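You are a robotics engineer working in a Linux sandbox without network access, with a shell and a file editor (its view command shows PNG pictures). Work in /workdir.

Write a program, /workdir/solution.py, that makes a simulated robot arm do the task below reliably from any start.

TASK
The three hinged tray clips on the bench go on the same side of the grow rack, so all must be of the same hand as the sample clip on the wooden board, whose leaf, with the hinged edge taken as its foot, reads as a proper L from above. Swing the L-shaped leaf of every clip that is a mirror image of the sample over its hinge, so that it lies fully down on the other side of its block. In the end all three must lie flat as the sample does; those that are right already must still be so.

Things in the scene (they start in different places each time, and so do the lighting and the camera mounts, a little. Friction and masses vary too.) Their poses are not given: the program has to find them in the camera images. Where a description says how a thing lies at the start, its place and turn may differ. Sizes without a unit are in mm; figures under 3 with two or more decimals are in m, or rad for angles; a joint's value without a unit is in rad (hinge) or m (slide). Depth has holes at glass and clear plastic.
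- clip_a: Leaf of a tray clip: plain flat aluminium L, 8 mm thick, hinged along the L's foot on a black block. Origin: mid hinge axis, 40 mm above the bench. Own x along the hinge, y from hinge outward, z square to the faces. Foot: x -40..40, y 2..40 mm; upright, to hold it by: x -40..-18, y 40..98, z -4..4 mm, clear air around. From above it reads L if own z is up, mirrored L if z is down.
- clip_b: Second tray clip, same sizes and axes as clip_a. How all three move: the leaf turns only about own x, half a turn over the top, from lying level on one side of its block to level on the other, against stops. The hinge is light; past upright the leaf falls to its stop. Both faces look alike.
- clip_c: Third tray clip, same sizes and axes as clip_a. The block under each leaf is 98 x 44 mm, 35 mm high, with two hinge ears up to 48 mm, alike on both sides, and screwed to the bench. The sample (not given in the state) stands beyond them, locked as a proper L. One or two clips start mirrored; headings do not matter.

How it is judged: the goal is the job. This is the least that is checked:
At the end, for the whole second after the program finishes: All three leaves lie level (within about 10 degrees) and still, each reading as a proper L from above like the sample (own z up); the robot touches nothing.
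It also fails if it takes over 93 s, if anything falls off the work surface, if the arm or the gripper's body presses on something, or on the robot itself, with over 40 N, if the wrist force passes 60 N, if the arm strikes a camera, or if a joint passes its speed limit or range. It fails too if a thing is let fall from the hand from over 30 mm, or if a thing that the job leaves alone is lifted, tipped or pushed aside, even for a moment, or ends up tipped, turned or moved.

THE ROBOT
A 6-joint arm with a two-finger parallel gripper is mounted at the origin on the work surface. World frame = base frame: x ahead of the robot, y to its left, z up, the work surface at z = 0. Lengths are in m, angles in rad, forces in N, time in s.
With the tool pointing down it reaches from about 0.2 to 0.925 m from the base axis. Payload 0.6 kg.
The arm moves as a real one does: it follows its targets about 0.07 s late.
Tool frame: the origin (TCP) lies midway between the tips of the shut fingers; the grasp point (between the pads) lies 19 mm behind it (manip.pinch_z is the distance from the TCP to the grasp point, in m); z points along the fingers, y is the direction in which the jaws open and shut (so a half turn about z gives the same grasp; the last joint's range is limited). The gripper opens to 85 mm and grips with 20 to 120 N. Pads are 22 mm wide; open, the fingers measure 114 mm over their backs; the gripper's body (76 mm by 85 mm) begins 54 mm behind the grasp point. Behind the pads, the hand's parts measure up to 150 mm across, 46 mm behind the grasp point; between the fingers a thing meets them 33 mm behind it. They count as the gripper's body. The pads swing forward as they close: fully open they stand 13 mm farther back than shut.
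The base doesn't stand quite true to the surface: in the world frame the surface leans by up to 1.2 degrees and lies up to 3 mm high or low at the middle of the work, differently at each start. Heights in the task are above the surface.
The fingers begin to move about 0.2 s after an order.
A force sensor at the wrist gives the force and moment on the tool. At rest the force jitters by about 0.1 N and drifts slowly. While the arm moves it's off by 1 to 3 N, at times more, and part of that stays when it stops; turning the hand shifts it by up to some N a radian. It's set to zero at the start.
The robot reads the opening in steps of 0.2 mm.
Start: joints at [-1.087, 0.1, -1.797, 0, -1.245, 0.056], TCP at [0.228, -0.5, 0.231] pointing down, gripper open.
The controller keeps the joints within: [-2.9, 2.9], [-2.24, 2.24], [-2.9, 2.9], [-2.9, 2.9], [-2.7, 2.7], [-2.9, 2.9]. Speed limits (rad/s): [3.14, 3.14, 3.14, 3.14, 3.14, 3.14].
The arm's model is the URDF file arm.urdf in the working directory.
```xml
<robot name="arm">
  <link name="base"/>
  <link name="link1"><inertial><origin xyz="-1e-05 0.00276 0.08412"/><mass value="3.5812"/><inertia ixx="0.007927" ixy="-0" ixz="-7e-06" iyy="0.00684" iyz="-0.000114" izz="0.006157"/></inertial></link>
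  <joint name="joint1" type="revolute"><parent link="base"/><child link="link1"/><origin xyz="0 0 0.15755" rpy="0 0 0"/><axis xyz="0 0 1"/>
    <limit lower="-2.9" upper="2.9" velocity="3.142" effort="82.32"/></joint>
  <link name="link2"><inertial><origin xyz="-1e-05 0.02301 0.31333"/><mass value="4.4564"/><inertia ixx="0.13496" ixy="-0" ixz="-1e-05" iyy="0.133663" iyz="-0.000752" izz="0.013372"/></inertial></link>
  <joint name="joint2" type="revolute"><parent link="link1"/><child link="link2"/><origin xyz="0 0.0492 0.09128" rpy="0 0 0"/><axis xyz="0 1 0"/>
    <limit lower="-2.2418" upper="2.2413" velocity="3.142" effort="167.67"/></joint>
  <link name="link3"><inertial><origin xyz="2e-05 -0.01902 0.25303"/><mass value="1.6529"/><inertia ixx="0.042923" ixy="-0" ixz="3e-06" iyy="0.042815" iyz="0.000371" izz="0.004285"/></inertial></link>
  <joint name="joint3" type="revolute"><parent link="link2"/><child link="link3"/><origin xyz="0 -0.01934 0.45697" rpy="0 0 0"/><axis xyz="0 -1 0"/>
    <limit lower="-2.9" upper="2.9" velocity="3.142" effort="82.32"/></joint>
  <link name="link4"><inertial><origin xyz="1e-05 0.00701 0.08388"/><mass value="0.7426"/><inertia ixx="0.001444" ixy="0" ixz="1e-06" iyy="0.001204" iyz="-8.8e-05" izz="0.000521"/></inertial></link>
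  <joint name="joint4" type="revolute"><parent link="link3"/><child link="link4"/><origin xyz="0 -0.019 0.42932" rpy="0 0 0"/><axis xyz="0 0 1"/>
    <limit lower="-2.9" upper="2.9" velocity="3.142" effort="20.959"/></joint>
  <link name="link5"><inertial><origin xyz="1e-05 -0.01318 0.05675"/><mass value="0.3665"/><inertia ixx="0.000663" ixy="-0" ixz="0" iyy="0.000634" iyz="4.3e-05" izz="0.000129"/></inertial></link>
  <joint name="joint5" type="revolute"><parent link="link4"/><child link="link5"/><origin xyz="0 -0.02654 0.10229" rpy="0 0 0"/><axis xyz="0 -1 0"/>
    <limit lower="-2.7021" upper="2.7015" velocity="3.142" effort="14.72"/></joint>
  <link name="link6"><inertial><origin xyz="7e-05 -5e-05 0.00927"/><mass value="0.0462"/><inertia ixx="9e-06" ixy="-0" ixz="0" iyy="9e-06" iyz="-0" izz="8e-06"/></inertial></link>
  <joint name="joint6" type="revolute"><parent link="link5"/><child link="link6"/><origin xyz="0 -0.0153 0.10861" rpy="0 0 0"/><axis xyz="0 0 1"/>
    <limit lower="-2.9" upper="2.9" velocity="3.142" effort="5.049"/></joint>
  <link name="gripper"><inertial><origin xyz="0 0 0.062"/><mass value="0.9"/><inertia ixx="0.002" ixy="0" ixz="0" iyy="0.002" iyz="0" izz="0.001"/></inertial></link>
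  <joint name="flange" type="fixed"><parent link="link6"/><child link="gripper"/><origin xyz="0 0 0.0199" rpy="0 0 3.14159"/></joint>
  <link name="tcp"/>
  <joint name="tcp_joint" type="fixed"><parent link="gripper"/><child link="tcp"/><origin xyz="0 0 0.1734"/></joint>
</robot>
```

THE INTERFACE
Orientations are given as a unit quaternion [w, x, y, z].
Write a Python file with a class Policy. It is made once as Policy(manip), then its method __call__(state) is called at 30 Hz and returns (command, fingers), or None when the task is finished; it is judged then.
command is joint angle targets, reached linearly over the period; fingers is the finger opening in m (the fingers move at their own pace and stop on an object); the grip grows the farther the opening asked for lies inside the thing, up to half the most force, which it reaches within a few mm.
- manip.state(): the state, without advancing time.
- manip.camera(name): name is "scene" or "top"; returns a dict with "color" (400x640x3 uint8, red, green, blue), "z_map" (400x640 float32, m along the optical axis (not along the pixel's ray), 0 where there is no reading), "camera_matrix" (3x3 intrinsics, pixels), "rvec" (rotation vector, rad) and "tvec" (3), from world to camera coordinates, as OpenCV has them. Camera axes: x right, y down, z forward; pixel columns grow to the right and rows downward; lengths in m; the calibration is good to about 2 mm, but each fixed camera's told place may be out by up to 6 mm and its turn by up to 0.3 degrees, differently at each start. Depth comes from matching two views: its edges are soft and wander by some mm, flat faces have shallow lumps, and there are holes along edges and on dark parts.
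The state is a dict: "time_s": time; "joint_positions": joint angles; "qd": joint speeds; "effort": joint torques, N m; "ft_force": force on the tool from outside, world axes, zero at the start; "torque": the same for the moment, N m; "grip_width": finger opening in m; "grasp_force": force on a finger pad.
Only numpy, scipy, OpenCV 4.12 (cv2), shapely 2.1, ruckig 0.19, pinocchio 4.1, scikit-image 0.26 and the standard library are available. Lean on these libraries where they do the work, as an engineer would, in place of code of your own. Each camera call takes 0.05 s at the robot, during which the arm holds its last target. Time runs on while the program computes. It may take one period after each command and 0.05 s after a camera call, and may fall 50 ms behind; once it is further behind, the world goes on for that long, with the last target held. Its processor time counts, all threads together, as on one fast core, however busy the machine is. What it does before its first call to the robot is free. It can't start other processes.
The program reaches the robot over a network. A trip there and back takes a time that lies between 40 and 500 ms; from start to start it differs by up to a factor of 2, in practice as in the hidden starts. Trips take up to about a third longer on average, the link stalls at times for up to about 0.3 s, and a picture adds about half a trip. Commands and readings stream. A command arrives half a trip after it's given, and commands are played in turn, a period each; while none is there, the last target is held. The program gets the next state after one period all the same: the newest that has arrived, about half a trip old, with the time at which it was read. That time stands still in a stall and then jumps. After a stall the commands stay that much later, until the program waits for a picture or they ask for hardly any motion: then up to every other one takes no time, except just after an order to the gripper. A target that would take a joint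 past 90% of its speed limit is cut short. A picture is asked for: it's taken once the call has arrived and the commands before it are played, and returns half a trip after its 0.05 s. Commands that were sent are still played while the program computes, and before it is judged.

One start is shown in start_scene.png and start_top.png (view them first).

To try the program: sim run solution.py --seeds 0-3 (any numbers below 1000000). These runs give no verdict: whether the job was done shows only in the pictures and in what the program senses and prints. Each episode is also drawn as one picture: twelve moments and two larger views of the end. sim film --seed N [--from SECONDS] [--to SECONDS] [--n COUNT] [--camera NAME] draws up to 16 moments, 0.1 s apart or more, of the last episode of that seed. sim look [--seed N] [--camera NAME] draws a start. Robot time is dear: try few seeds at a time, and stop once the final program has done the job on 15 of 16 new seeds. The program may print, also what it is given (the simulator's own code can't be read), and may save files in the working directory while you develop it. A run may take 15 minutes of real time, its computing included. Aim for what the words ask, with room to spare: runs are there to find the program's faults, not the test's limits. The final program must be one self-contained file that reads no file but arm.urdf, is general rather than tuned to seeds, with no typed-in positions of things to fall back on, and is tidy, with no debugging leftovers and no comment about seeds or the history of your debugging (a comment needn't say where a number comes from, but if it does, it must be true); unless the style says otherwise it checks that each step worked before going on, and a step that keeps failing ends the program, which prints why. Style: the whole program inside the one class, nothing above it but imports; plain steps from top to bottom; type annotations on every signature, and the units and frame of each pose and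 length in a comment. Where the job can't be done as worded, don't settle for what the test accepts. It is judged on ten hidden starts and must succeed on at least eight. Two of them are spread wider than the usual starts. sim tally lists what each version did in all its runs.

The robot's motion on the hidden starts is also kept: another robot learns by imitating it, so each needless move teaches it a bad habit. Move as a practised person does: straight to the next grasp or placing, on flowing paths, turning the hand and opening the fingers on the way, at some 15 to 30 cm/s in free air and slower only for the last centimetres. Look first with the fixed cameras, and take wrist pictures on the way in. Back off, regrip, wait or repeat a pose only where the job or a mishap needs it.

View /workdir/start_scene.png

View /workdir/start_top.png

```bash
cd /workdir; ls -la; sim --help; sim run --help; sim look --help; sim film --help; nproc; python -V
```

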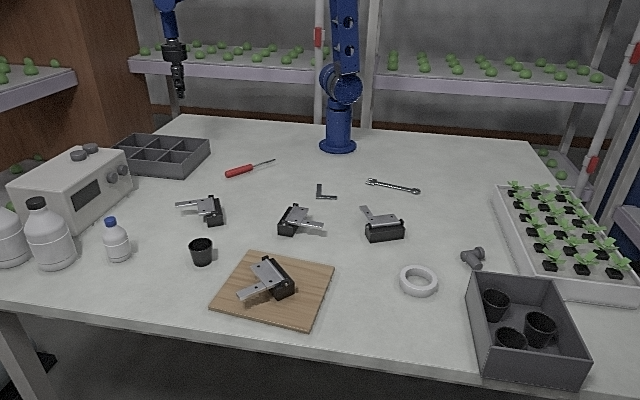

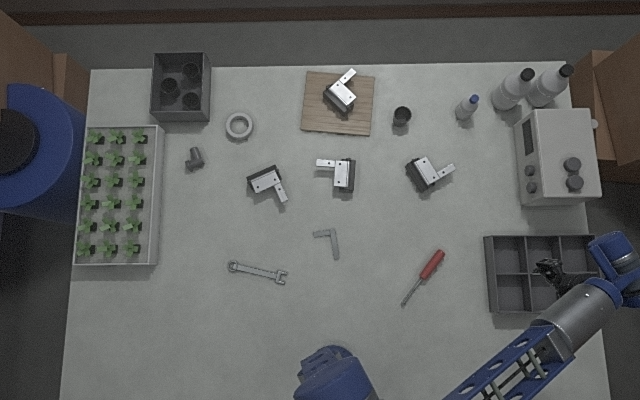

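```text
total 752
drwxr-xr-x  3 agent agent   4096 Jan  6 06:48 .
drwxr-xr-x 23 root  root    4096 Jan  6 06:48 ..
-rw-r--r--  1 agent agent   3026 Jan  1  1970 arm.urdf
drwxr-xr-x  2 agent agent   4096 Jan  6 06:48 pics
-rw-r--r--  1 agent agent 389617 Jan  1  1970 start_scene.png
-rw-r--r--  1 agent agent 357024 Jan  1  1970 start_top.png
usage: sim [-h] {run,look,film,tally} ...

positional arguments:
  {run,look,film,tally}

options:
  -h, --help            show this help message and exit
usage: sim run [-h] [--seeds SEEDS] [--film] program

positional arguments:
  program

options:
  -h, --help     show this help message and exit
  --seeds SEEDS
  --film
usage: sim look [-h] [--seed SEED] [--camera CAMERA]

options:
  -h, --help       show this help message and exit
  --seed SEED
  --camera CAMERA
usage: sim film [-h] [--seed SEED] [--from START] [--to STOP] [--n N]
                [--camera CAMERA]

options:
  -h, --help       show this help message and exit
  --seed SEED
  --from START
  --to STOP
  --n N
  --camera CAMERA
4
Python 3.13.15
```

```bash
cd /workdir; mkdir -p data; cat > probe.py <<'E'
import numpy as np, pickle, time, os
class Policy:
    def __init__(self, manip):
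        self.m=manip
        print([a for a in dir(manip) if not a.startswith('_')], manip.pinch_z)
        d={'state':manip.state()}
        for n in ('top','scene','top','scene'):
            d.setdefault(n,[]).append(manip.camera(n)); print(n, manip.state()['time_s'])
        k=len(os.listdir('data'))
        pickle.dump(d,open(f'data/{k}.pkl','wb'))
        print(k,d['state'])
    def __call__(self,s): return None
E
sim run probe.py --seeds 0-5; ls data pics
```

```text
seed 0: ran (2.66 s)
  peaks (forces smoothed over 0.04 s; joint_speed as a share of its limit): {'wrist_N': 0.02, 'joint_speed': 0.0}
  printed:
    ['Unreachable', 'camera', 'pinch_z', 'state'] 0.0187
    top 0.2333
    scene 0.5917
    top 0.925
    scene 1.2417
    1 {'time_s': 0.0, 'joint_positions': array([-1.08659782e+00,  1.00311627e-01, -1.79843027e+00,  6.64733488e-05,
           -1.24475580e+00,  5.63921710e-02]), 'qd': array([ 4.86592623e-04, -3.39327746e-04, -1.03203101e-03, -1.14657616e-04,
           -8.61848260e-04,  2.23554090e-05]), 'effort': array([-8.56536003e-02, -1.66517240e+01,  1.40544096e+01, -4.81733389e-01,
            2.81448886e-02,  1.08489846e-02]), 'ft_force': array([0., 0., 0.]), 'torque': array([-3.26394619e-05, -4.59247656e-04,  2.77803683e-04]), 'grasp_force': 0.0, 'grip_width': 0.085312}
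seed 1: ran (2.6 s)
  peaks (forces smoothed over 0.04 s; joint_speed as a share of its limit): {'wrist_N': 0.02, 'joint_speed': 0.0}
  printed:
    ['Unreachable', 'camera', 'pinch_z', 'state'] 0.0187
    top 0.2167
    scene 0.575
    top 0.9
    scene 1.2083
    0 {'time_s': 0.0, 'joint_positions': array([-1.08661122e+00,  1.00320311e-01, -1.79711782e+00,  4.73733235e-05,
           -1.24475624e+00,  5.64017273e-02]), 'qd': array([ 7.22607586e-05,  3.09238862e-04, -1.14477585e-03, -2.63198378e-05,
            1.80094207e-03,  9.89224369e-04]), 'effort': array([  0.26977492, -16.77828789,  14.87707208,  -0.43841366,
             0.05540283,   0.02528358]), 'ft_force': array([0., 0., 0.]), 'torque': array([0.00532294, 0.00354842, 0.00200574]), 'grasp_force': 0.0, 'grip_width': 0.085312}
seed 2: ran (2.76 s)
  peaks (forces smoothed over 0.04 s; joint_speed as a share of its limit): {'wrist_N': 0.02, 'joint_speed': 0.0}
  printed:
    ['Unreachable', 'camera', 'pinch_z', 'state'] 0.0187
    top 0.275
    scene 0.6333
    top 1.0083
    scene 1.3583
    2 {'time_s': 0.0, 'joint_positions': array([-1.08658460e+00,  1.00314618e-01, -1.79843364e+00,  6.93067513e-05,
           -1.24475948e+00,  5.64049398e-02]), 'qd': array([-0.00030522, -0.00047933,  0.00106417,  0.00037024,  0.00025207,
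           -0.00091623]), 'effort': array([ -0.16734686, -16.69562422,  14.05720053,  -0.4912425 ,
             0.03182039,  -0.01956863]), 'ft_force': array([0., 0., 0.]), 'torque': array([-8.17131909e-05,  7.73307103e-04,  5.83145823e-04]), 'grasp_force': 0.0, 'grip_width': 0.085312}
seed 3: ran (3.08 s)
  peaks (forces smoothed over 0.04 s; joint_speed as a share of its limit): {'wrist_N': 0.03, 'joint_speed': 0.0}
  printed:
    ['Unreachable', 'camera', 'pinch_z', 'state'] 0.0187
    top 0.3
    scene 0.7917
    top 1.2083
    scene 1.6583
    3 {'time_s': 0.0, 'joint_positions': array([-1.08658181e+00,  9.98145160e-02, -1.79842830e+00,  7.35690845e-05,
           -1.24473944e+00,  5.63998995e-02]), 'qd': array([-4.11274239e-04,  4.32887597e-04,  6.42411069e-05,  1.42047264e-04,
            2.50565786e-04, -4.44279971e-04]), 'effort': array([-3.23794053e-01, -1.91959185e+01,  1.39550966e+01, -4.78137661e-01,
            1.69343763e-02, -3.87849704e-03]), 'ft_force': array([0., 0., 0.]), 'torque': array([-0.00419046,  0.00065634,  0.00319449]), 'grasp_force': 0.0, 'grip_width': 0.085312}
seed 4: ran (3.33 s)
  peaks (forces smoothed over 0.04 s; joint_speed as a share of its limit): {'wrist_N': 0.02, 'joint_speed': 0.0}
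  printed:
    ['Unreachable', 'camera', 'pinch_z', 'state'] 0.0187
    top 0.375
    scene 0.8417
    top 1.275
    scene 1.8667
    5 {'time_s': 0.0, 'joint_positions': array([-1.08660850e+00,  9.98161435e-02, -1.79842863e+00,  5.76978129e-05,
           -1.24474920e+00,  5.63996409e-02]), 'qd': array([-2.10650422e-05, -1.09771048e-04, -9.20678622e-05, -5.56548749e-04,
           -1.24341049e-03,  4.56182617e-04]), 'effort': array([ 2.19016665e-01, -1.90240792e+01,  1.39982042e+01, -4.38574759e-01,
           -7.42296253e-03, -1.48338753e-02]), 'ft_force': array([0., 0., 0.]), 'torque': array([ 0.00074335, -0.00139032,  0.00650602]), 'grasp_force': 0.0, 'grip_width': 0.085312}
seed 5: ran (3.29 s)
  peaks (forces smoothed over 0.04 s; joint_speed as a share of its limit): {'wrist_N': 0.02, 'joint_speed': 0.0}
  printed:
    ['Unreachable', 'camera', 'pinch_z', 'state'] 0.0187
    top 0.45
    scene 0.925
    top 1.375
    scene 1.85
    4 {'time_s': 0.0, 'joint_positions': array([-1.08658921e+00,  9.98104691e-02, -1.79711762e+00,  6.22168578e-05,
           -1.24476175e+00,  5.63949617e-02]), 'qd': array([ 0.00030569,  0.00082403, -0.00046767, -0.00070311,  0.00027151,
           -0.00022908]), 'effort': array([-1.51974902e-01, -1.87704822e+01,  1.48894805e+01, -4.65389485e-01,
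            1.39170206e-02,  1.26348071e-02]), 'ft_force': array([0., 0., 0.]), 'torque': array([-0.00626133, -0.00220218, -0.00053418]), 'grasp_force': 0.0, 'grip_width': 0.085312}
6 run
data:
0.pkl
1.pkl
2.pkl
3.pkl
4.pkl
5.pkl

pics:
```

```bash
cd /workdir; cat > v.py <<'E'
import pickle,numpy as np,cv2
np.set_printoptions(precision=4,suppress=True)
rows=[];rs=[]
for k in range(6):
    d=pickle.load(open(f'data/{k}.pkl','rb'))
    for n in('top','scene'):
        c=d[n][0];R=cv2.Rodrigues(np.array(c['rvec'],float))[0];print(n,-R.T@np.ravel(c['tvec']),R[2],c['camera_matrix'][[0,0,1],[0,2,2]])
    rows.append(d['top'][0]['color'][:,:,::-1])
cv2.imwrite('a.png',np.vstack([np.hstack(rows[i:i+2]) for i in (0,2,4)]))
d=pickle.load(open('data/1.pkl','rb'))
out=[]
for n,(y0,y1,x0,x1) in (('top',(50,230,220,480)),('scene',(160,340,160,420))):
    c=d[n][0];R=cv2.Rodrigues(np.array(c['rvec'],float))[0];K=c['camera_matrix']
    v,u=np.mgrid[:400,:640];z=c['z_map']
    P=(np.stack([(u-K[0,2])/K[0,0]*z,(v-K[1,2])/K[1,1]*z,z],-1)-np.ravel(c['tvec']))@R
    h=cv2.applyColorMap(np.clip((P[...,2]+.01)/.07*255,0,255).astype(np.uint8),cv2.COLORMAP_TURBO);h[z==0]=0
    out.append(np.hstack([cv2.resize(i[y0:y1,x0:x1],None,fx=3.5,fy=3.5,interpolation=cv2.INTER_NEAREST) for i in (c['color'][:,:,::-1],h)]))
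cv2.imwrite('b.png',np.vstack(out))
E
python v.py
```

View /workdir/a.png

View /workdir/b.png

```text
top [0.2602 0.0129 1.2144] [ 0.215  -0.0004 -0.9766] [400.8676 320.4359 199.4497]
scene [1.4483 0.1356 0.5727] [-0.875  -0.1052 -0.4725] [396.7327 321.2925 193.4664]
top [ 0.2581 -0.0123  1.1918] [ 0.2233  0.0076 -0.9747] [400.8676 320.4359 199.4497]
scene [1.4361 0.1494 0.6308] [-0.8522 -0.1245 -0.5082] [396.7327 321.2925 193.4664]
top [0.2473 0.0117 1.2142] [ 0.2301 -0.0111 -0.9731] [400.8676 320.4359 199.4497]
scene [1.453  0.154  0.6175] [-0.8516 -0.1418 -0.5046] [396.7327 321.2925 193.4664]
top [0.2405 0.0048 1.2091] [ 0.2165  0.0158 -0.9762] [400.8676 320.4359 199.4497]
scene [1.4421 0.1435 0.6311] [-0.844  -0.1312 -0.5201] [396.7327 321.2925 193.4664]
top [0.2505 0.0028 1.2006] [ 0.2196 -0.0026 -0.9756] [400.8676 320.4359 199.4497]
scene [1.4424 0.1336 0.6138] [-0.8594 -0.1225 -0.4964] [396.7327 321.2925 193.4664]
top [0.2555 0.0028 1.2197] [ 0.2201  0.0117 -0.9754] [400.8676 320.4359 199.4497]
scene [1.4592 0.1743 0.6048] [-0.8719 -0.1317 -0.4717] [396.7327 321.2925 193.4664]
```

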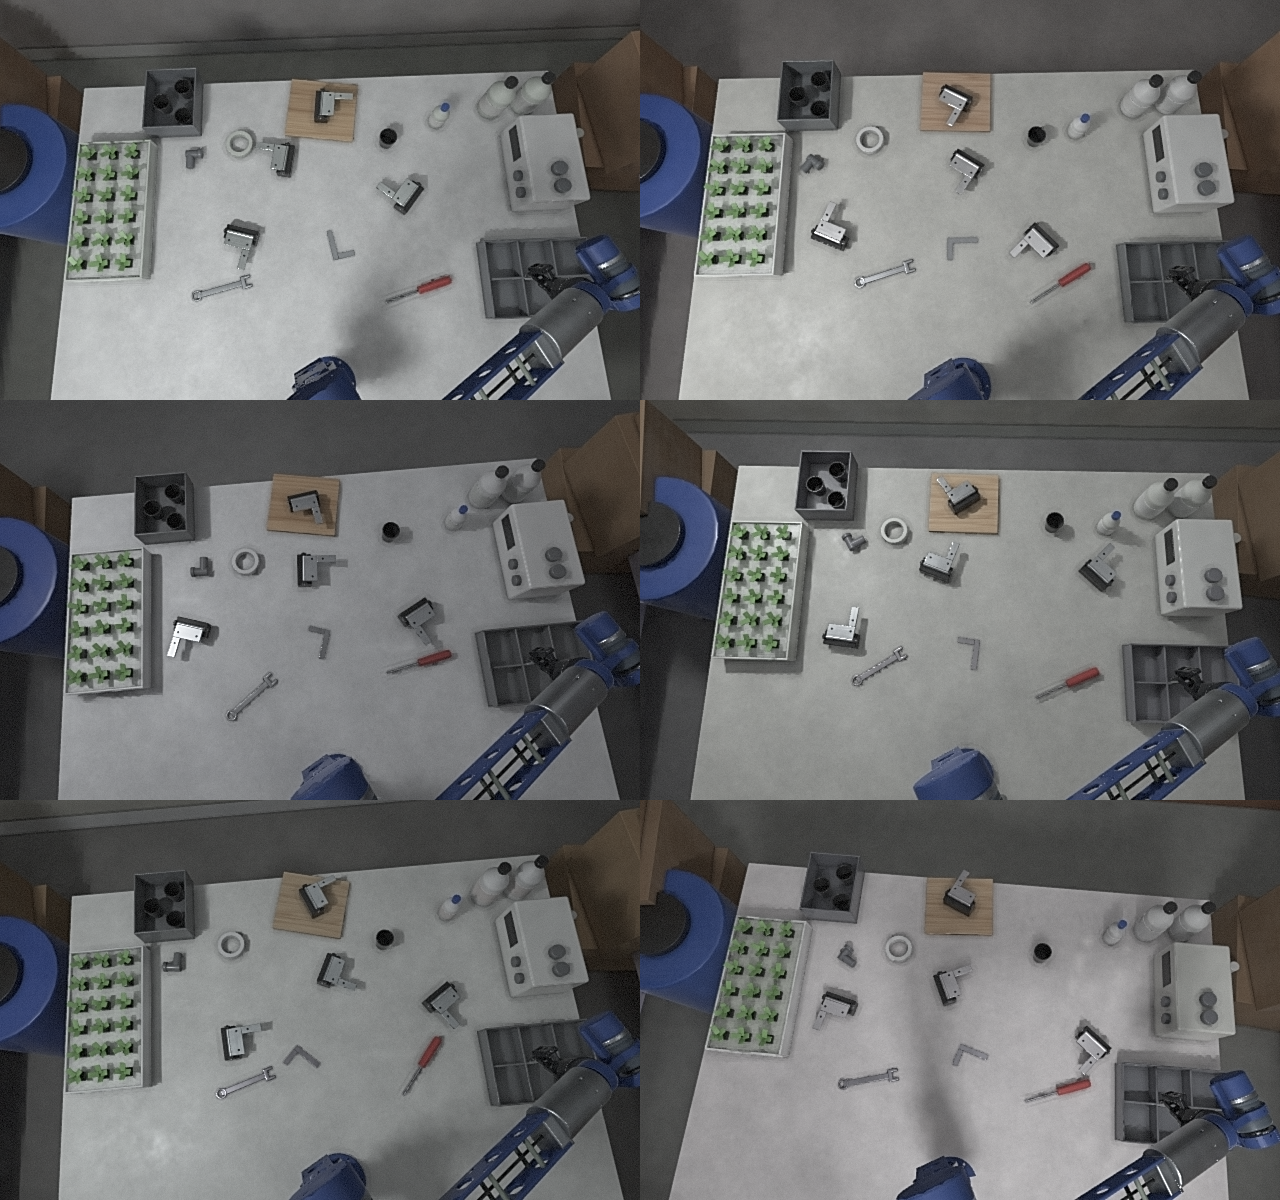

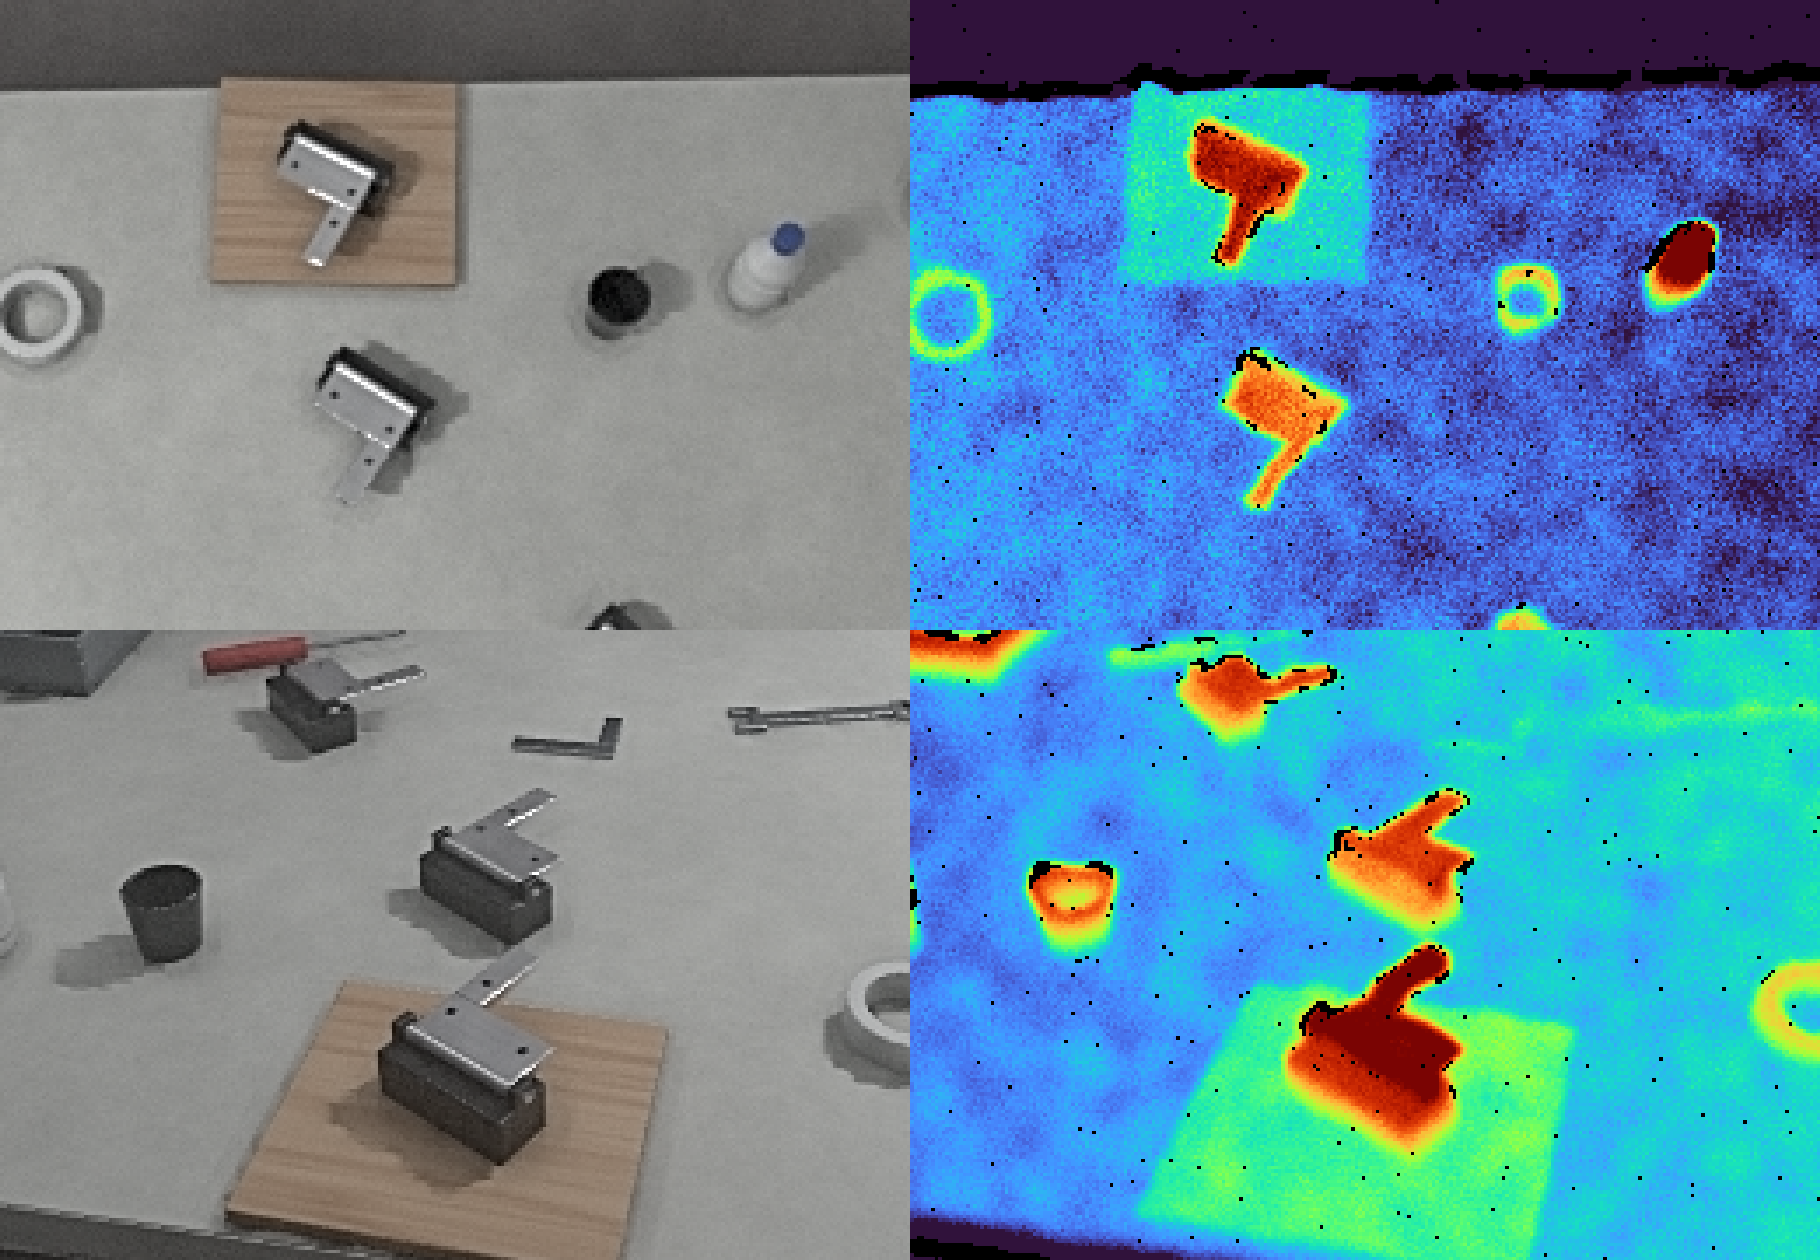

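```bash
cd /workdir; cat > vis.py <<'E'
import pickle,numpy as np,cv2,time
from scipy import ndimage, optimize
np.set_printoptions(precision=4,suppress=True,linewidth=150)
def view(c):
    R=cv2.Rodrigues(np.array(c['rvec'],float))[0];K=c['camera_matrix'];t=np.ravel(c['tvec'])
    v,u=np.mgrid[:400,:640];z=c['z_map']
    P=(np.stack([(u-K[0,2])/K[0,0]*z,(v-K[1,2])/K[1,1]*z,z],-1)-t)@R
    m=(z>0)&(P[...,0]>.15)&(P[...,0]<.85)&(abs(P[...,1])<.55)&(abs(P[...,2])<.035)
    Q=P[m][::3];A=np.c_[Q[:,:2],np.ones(len(Q))];k=np.ones(len(Q),bool)
    for tol in(.012,.006,.004,.004):
        pl=np.linalg.lstsq(A[k],Q[k,2],rcond=None)[0];k=abs(A@pl-Q[:,2])<tol
    h=P[...,2]-P[...,:2]@pl[:2]-pl[2]
    idx=ndimage.distance_transform_edt(z==0,return_distances=False,return_indices=True)
    return dict(R=R,K=K,t=t,P=P,pl=pl,h=h[tuple(idx)].astype(np.float32),ok=z>0,c=c['color'],eye=-R.T@t)
def proj(V,X):
    p=(X@V['R'].T+V['t'])@V['K'].T;return p[...,:2]/p[...,2:]
def frame(V,x,y,a):
    pl=V['pl'];n=np.array([-pl[0],-pl[1],1]);n/=np.linalg.norm(n)
    ex=np.array([np.cos(a),np.sin(a),pl[0]*np.cos(a)+pl[1]*np.sin(a)]);ex/=np.linalg.norm(ex)
    return np.c_[ex,np.cross(n,ex),n],np.array([x,y,pl@[x,y,1]])
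def boxes(s):
    return np.array([[-49,49,-22,22,0,35],[-40,40,*sorted([-4*s,40*s]),36,44],[-40,-18,*sorted([40*s,98*s]),36,44],[-49,-41,-7,7,35,48],[41,49,-7,7,35,48]])*1e-3
def coarse(V):
    g=.003;xs=np.arange(.15,.95,g);ys=np.arange(-.65,.65,g);X,Y=np.meshgrid(xs,ys,indexing='ij')
    uv=proj(V,np.stack([X,Y,V['pl'][0]*X+V['pl'][1]*Y+V['pl'][2]+.04],-1)).astype(np.float32)
    H=np.clip(cv2.remap(V['h'],uv,None,cv2.INTER_LINEAR),-.01,.09)
    r=38;u,v=np.mgrid[-r:r+1,-r:r+1]*g
    best=np.full(H.shape,9.);arg=np.zeros(H.shape+(2,))
    for s in(1,-1):
      for a in np.radians(np.arange(0,360,8)):
        lx=u*np.cos(a)+v*np.sin(a);ly=-u*np.sin(a)+v*np.cos(a);T=np.zeros(u.shape,np.float32)
        for b in boxes(s)[:3]:T[(lx>b[0])&(lx<b[1])&(ly>b[2])&(ly<b[3])]=b[5]
        M=ndimage.binary_dilation(T>0,iterations=5).astype(np.float32);T=cv2.GaussianBlur(T,(0,0),1.2)
        e=(cv2.filter2D(H*H,-1,M)-2*cv2.filter2D(H,-1,T*M)+(T*T*M).sum())/M.sum()
        k=e<best;best[k]=e[k];arg[k]=a,s
    out=[]
    for _ in range(5):
        i,j=np.unravel_index(best.argmin(),best.shape);out.append((xs[i],ys[j],*arg[i,j],best[i,j]**.5*1e3));best[(X-xs[i])**2+(Y-ys[j])**2<.1**2]=9
    return np.array(out)
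def edges(V,p,s,step=.003):
    R,o=frame(V,*p);eye=R.T@(V['eye']-o);B=boxes(s).reshape(-1,3,2);pts=[];dirs=[];ids=[]
    for b in B:
      for ax in range(3):
        for i in(0,1):
          for j in(0,1):
            ts=np.arange(b[ax,0]+step/2,b[ax,1],step);q=np.zeros((len(ts),3));q[:,ax]=ts;q[:,(ax+1)%3]=b[(ax+1)%3,i];q[:,(ax+2)%3]=b[(ax+2)%3,j]
            pts.append(q);dirs.append(np.tile(np.eye(3)[ax],(len(ts),1)));ids.append(np.full(len(ts),len(ids)))
    pts,dirs,ids=map(np.concatenate,(pts,dirs,ids))
    d=eye-pts;t=(B[None]+np.array([1e-4,-1e-4])-pts[:,None,:,None])/d[:,None,:,None]
    lo=t.min(-1).max(-1);hi=t.max(-1).min(-1);k=~((hi>lo)&(hi>0)).any(1)
    return pts[k],dirs[k],ids[k]
def draw(V,p,s,Z=7,r=30):
    R,o=frame(V,*p);pts,_,_=edges(V,p,s,.002);uv=proj(V,pts@R.T+o);c=np.round(uv.mean(0)).astype(int)
    im=cv2.resize(cv2.convertScaleAbs(V['c'][c[1]-r:c[1]+r,c[0]-r:c[0]+r,::-1],alpha=1.4),None,fx=Z,fy=Z,interpolation=cv2.INTER_CUBIC)
    for q in uv: cv2.circle(im,tuple(np.round((q-c+r+.5)*Z-.5).astype(int).tolist()),1,(0,0,255),-1)
    return im
if __name__=='__main__':
  res=[];ims=[]
  for k in range(6):
    d=pickle.load(open(f'data/{k}.pkl','rb'));V=view(d['top'][0]);S=view(d['scene'][0]);t=time.time();c=coarse(V);print(V['pl'],S['pl'],time.time()-t);print(c);res.append(c)
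    if k<2:
        ims+=[np.hstack([draw(W,q[:3],q[3]) for q in c[:3]]) for W in(V,S)]
    print('frame diff',np.std((view(d['top'][1])['h']-V['h'])[150:300,200:450].clip(-.01,.01)),np.std(V['h'][280:340,120:280]))
  pickle.dump(res,open('coarse.pkl','wb'));cv2.imwrite('a.png',np.vstack(ims))
E
python vis.py; sim look --seed 0 --camera foo
```

View /workdir/a.png

```text
[-0.0178  0.0034  0.0098] [-0.016   0.0024  0.0024] 1.0806963443756104
[[ 0.423   0.253   1.2566  1.      4.3902]
 [ 0.519  -0.254   5.5851  1.      5.9523]
 [ 0.651   0.115   2.9322 -1.      6.0785]
 [ 0.831  -0.002   3.0718  1.     13.9218]
 [ 0.903   0.427   4.7473  1.     18.0911]]
frame diff 0.0037456518 0.0030220626
[-0.0013  0.0122  0.0015] [-0.0062  0.0148  0.0113] 1.1211910247802734
[[ 0.636  -0.026   0.9774  1.      4.1594]
 [ 0.402  -0.233   3.9095 -1.      5.0939]
 [ 0.42    0.382   4.3284  1.      5.9873]
 [ 0.855   0.001   0.9774  1.     14.2276]
 [ 0.924   0.457   4.0492  1.     18.2271]]
frame diff 0.0036343643 0.0027740255
[0.0055 0.0136 0.0004] [ 0.0036  0.0188 -0.0062] 1.1094276905059814
[[ 0.465  -0.284   5.1662 -1.      5.8086]
 [ 0.627   0.04    3.0718  1.      6.2657]
 [ 0.477   0.385   4.3284 -1.      6.5263]
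 [ 0.858   0.025   1.8151  1.     13.638 ]
 [ 0.939   0.418   1.5359 -1.     18.359 ]]
frame diff 0.0037347504 0.008722808
[ 0.02    0.0024 -0.004 ] [ 0.0222  0.0041 -0.0151] 1.0860986709594727
[[ 0.591   0.1     1.2566 -1.      4.8091]
 [ 0.375   0.376   1.3963 -1.      5.1393]
 [ 0.585  -0.383   3.9095  1.      7.6388]
 [ 0.825   0.019   5.3058  1.     14.6123]
 [ 0.933   0.46    3.9095  1.     17.5192]]
frame diff 0.003665912 0.002797565
[-0.0005  0.0175  0.0007] [-0.003   0.0158  0.0028] 1.0896267890930176
[[ 0.414   0.274   3.2114  1.      4.5993]
 [ 0.606  -0.032   5.8643 -1.      4.8817]
 [ 0.486  -0.356   5.3058 -1.      6.5514]
 [ 0.84   -0.002   3.4907  1.     17.2545]
 [ 0.858   0.514   4.6077  1.     17.7778]]
frame diff 0.003672432 0.008265481
[-0.0135 -0.0036  0.0155] [-0.0146 -0.0012  0.0139] 1.0446527004241943
[[ 0.423  -0.386   0.8378  1.      5.7557]
 [ 0.552   0.067   3.6303  1.      5.8698]
 [ 0.483   0.382   4.468  -1.      6.1124]
 [ 0.84    0.052   4.1888  1.     14.3849]
 [ 0.936   0.46    3.9095  1.     17.5821]]
frame diff 0.0037117607 0.0028274793
refused: cameras: scene, top
```

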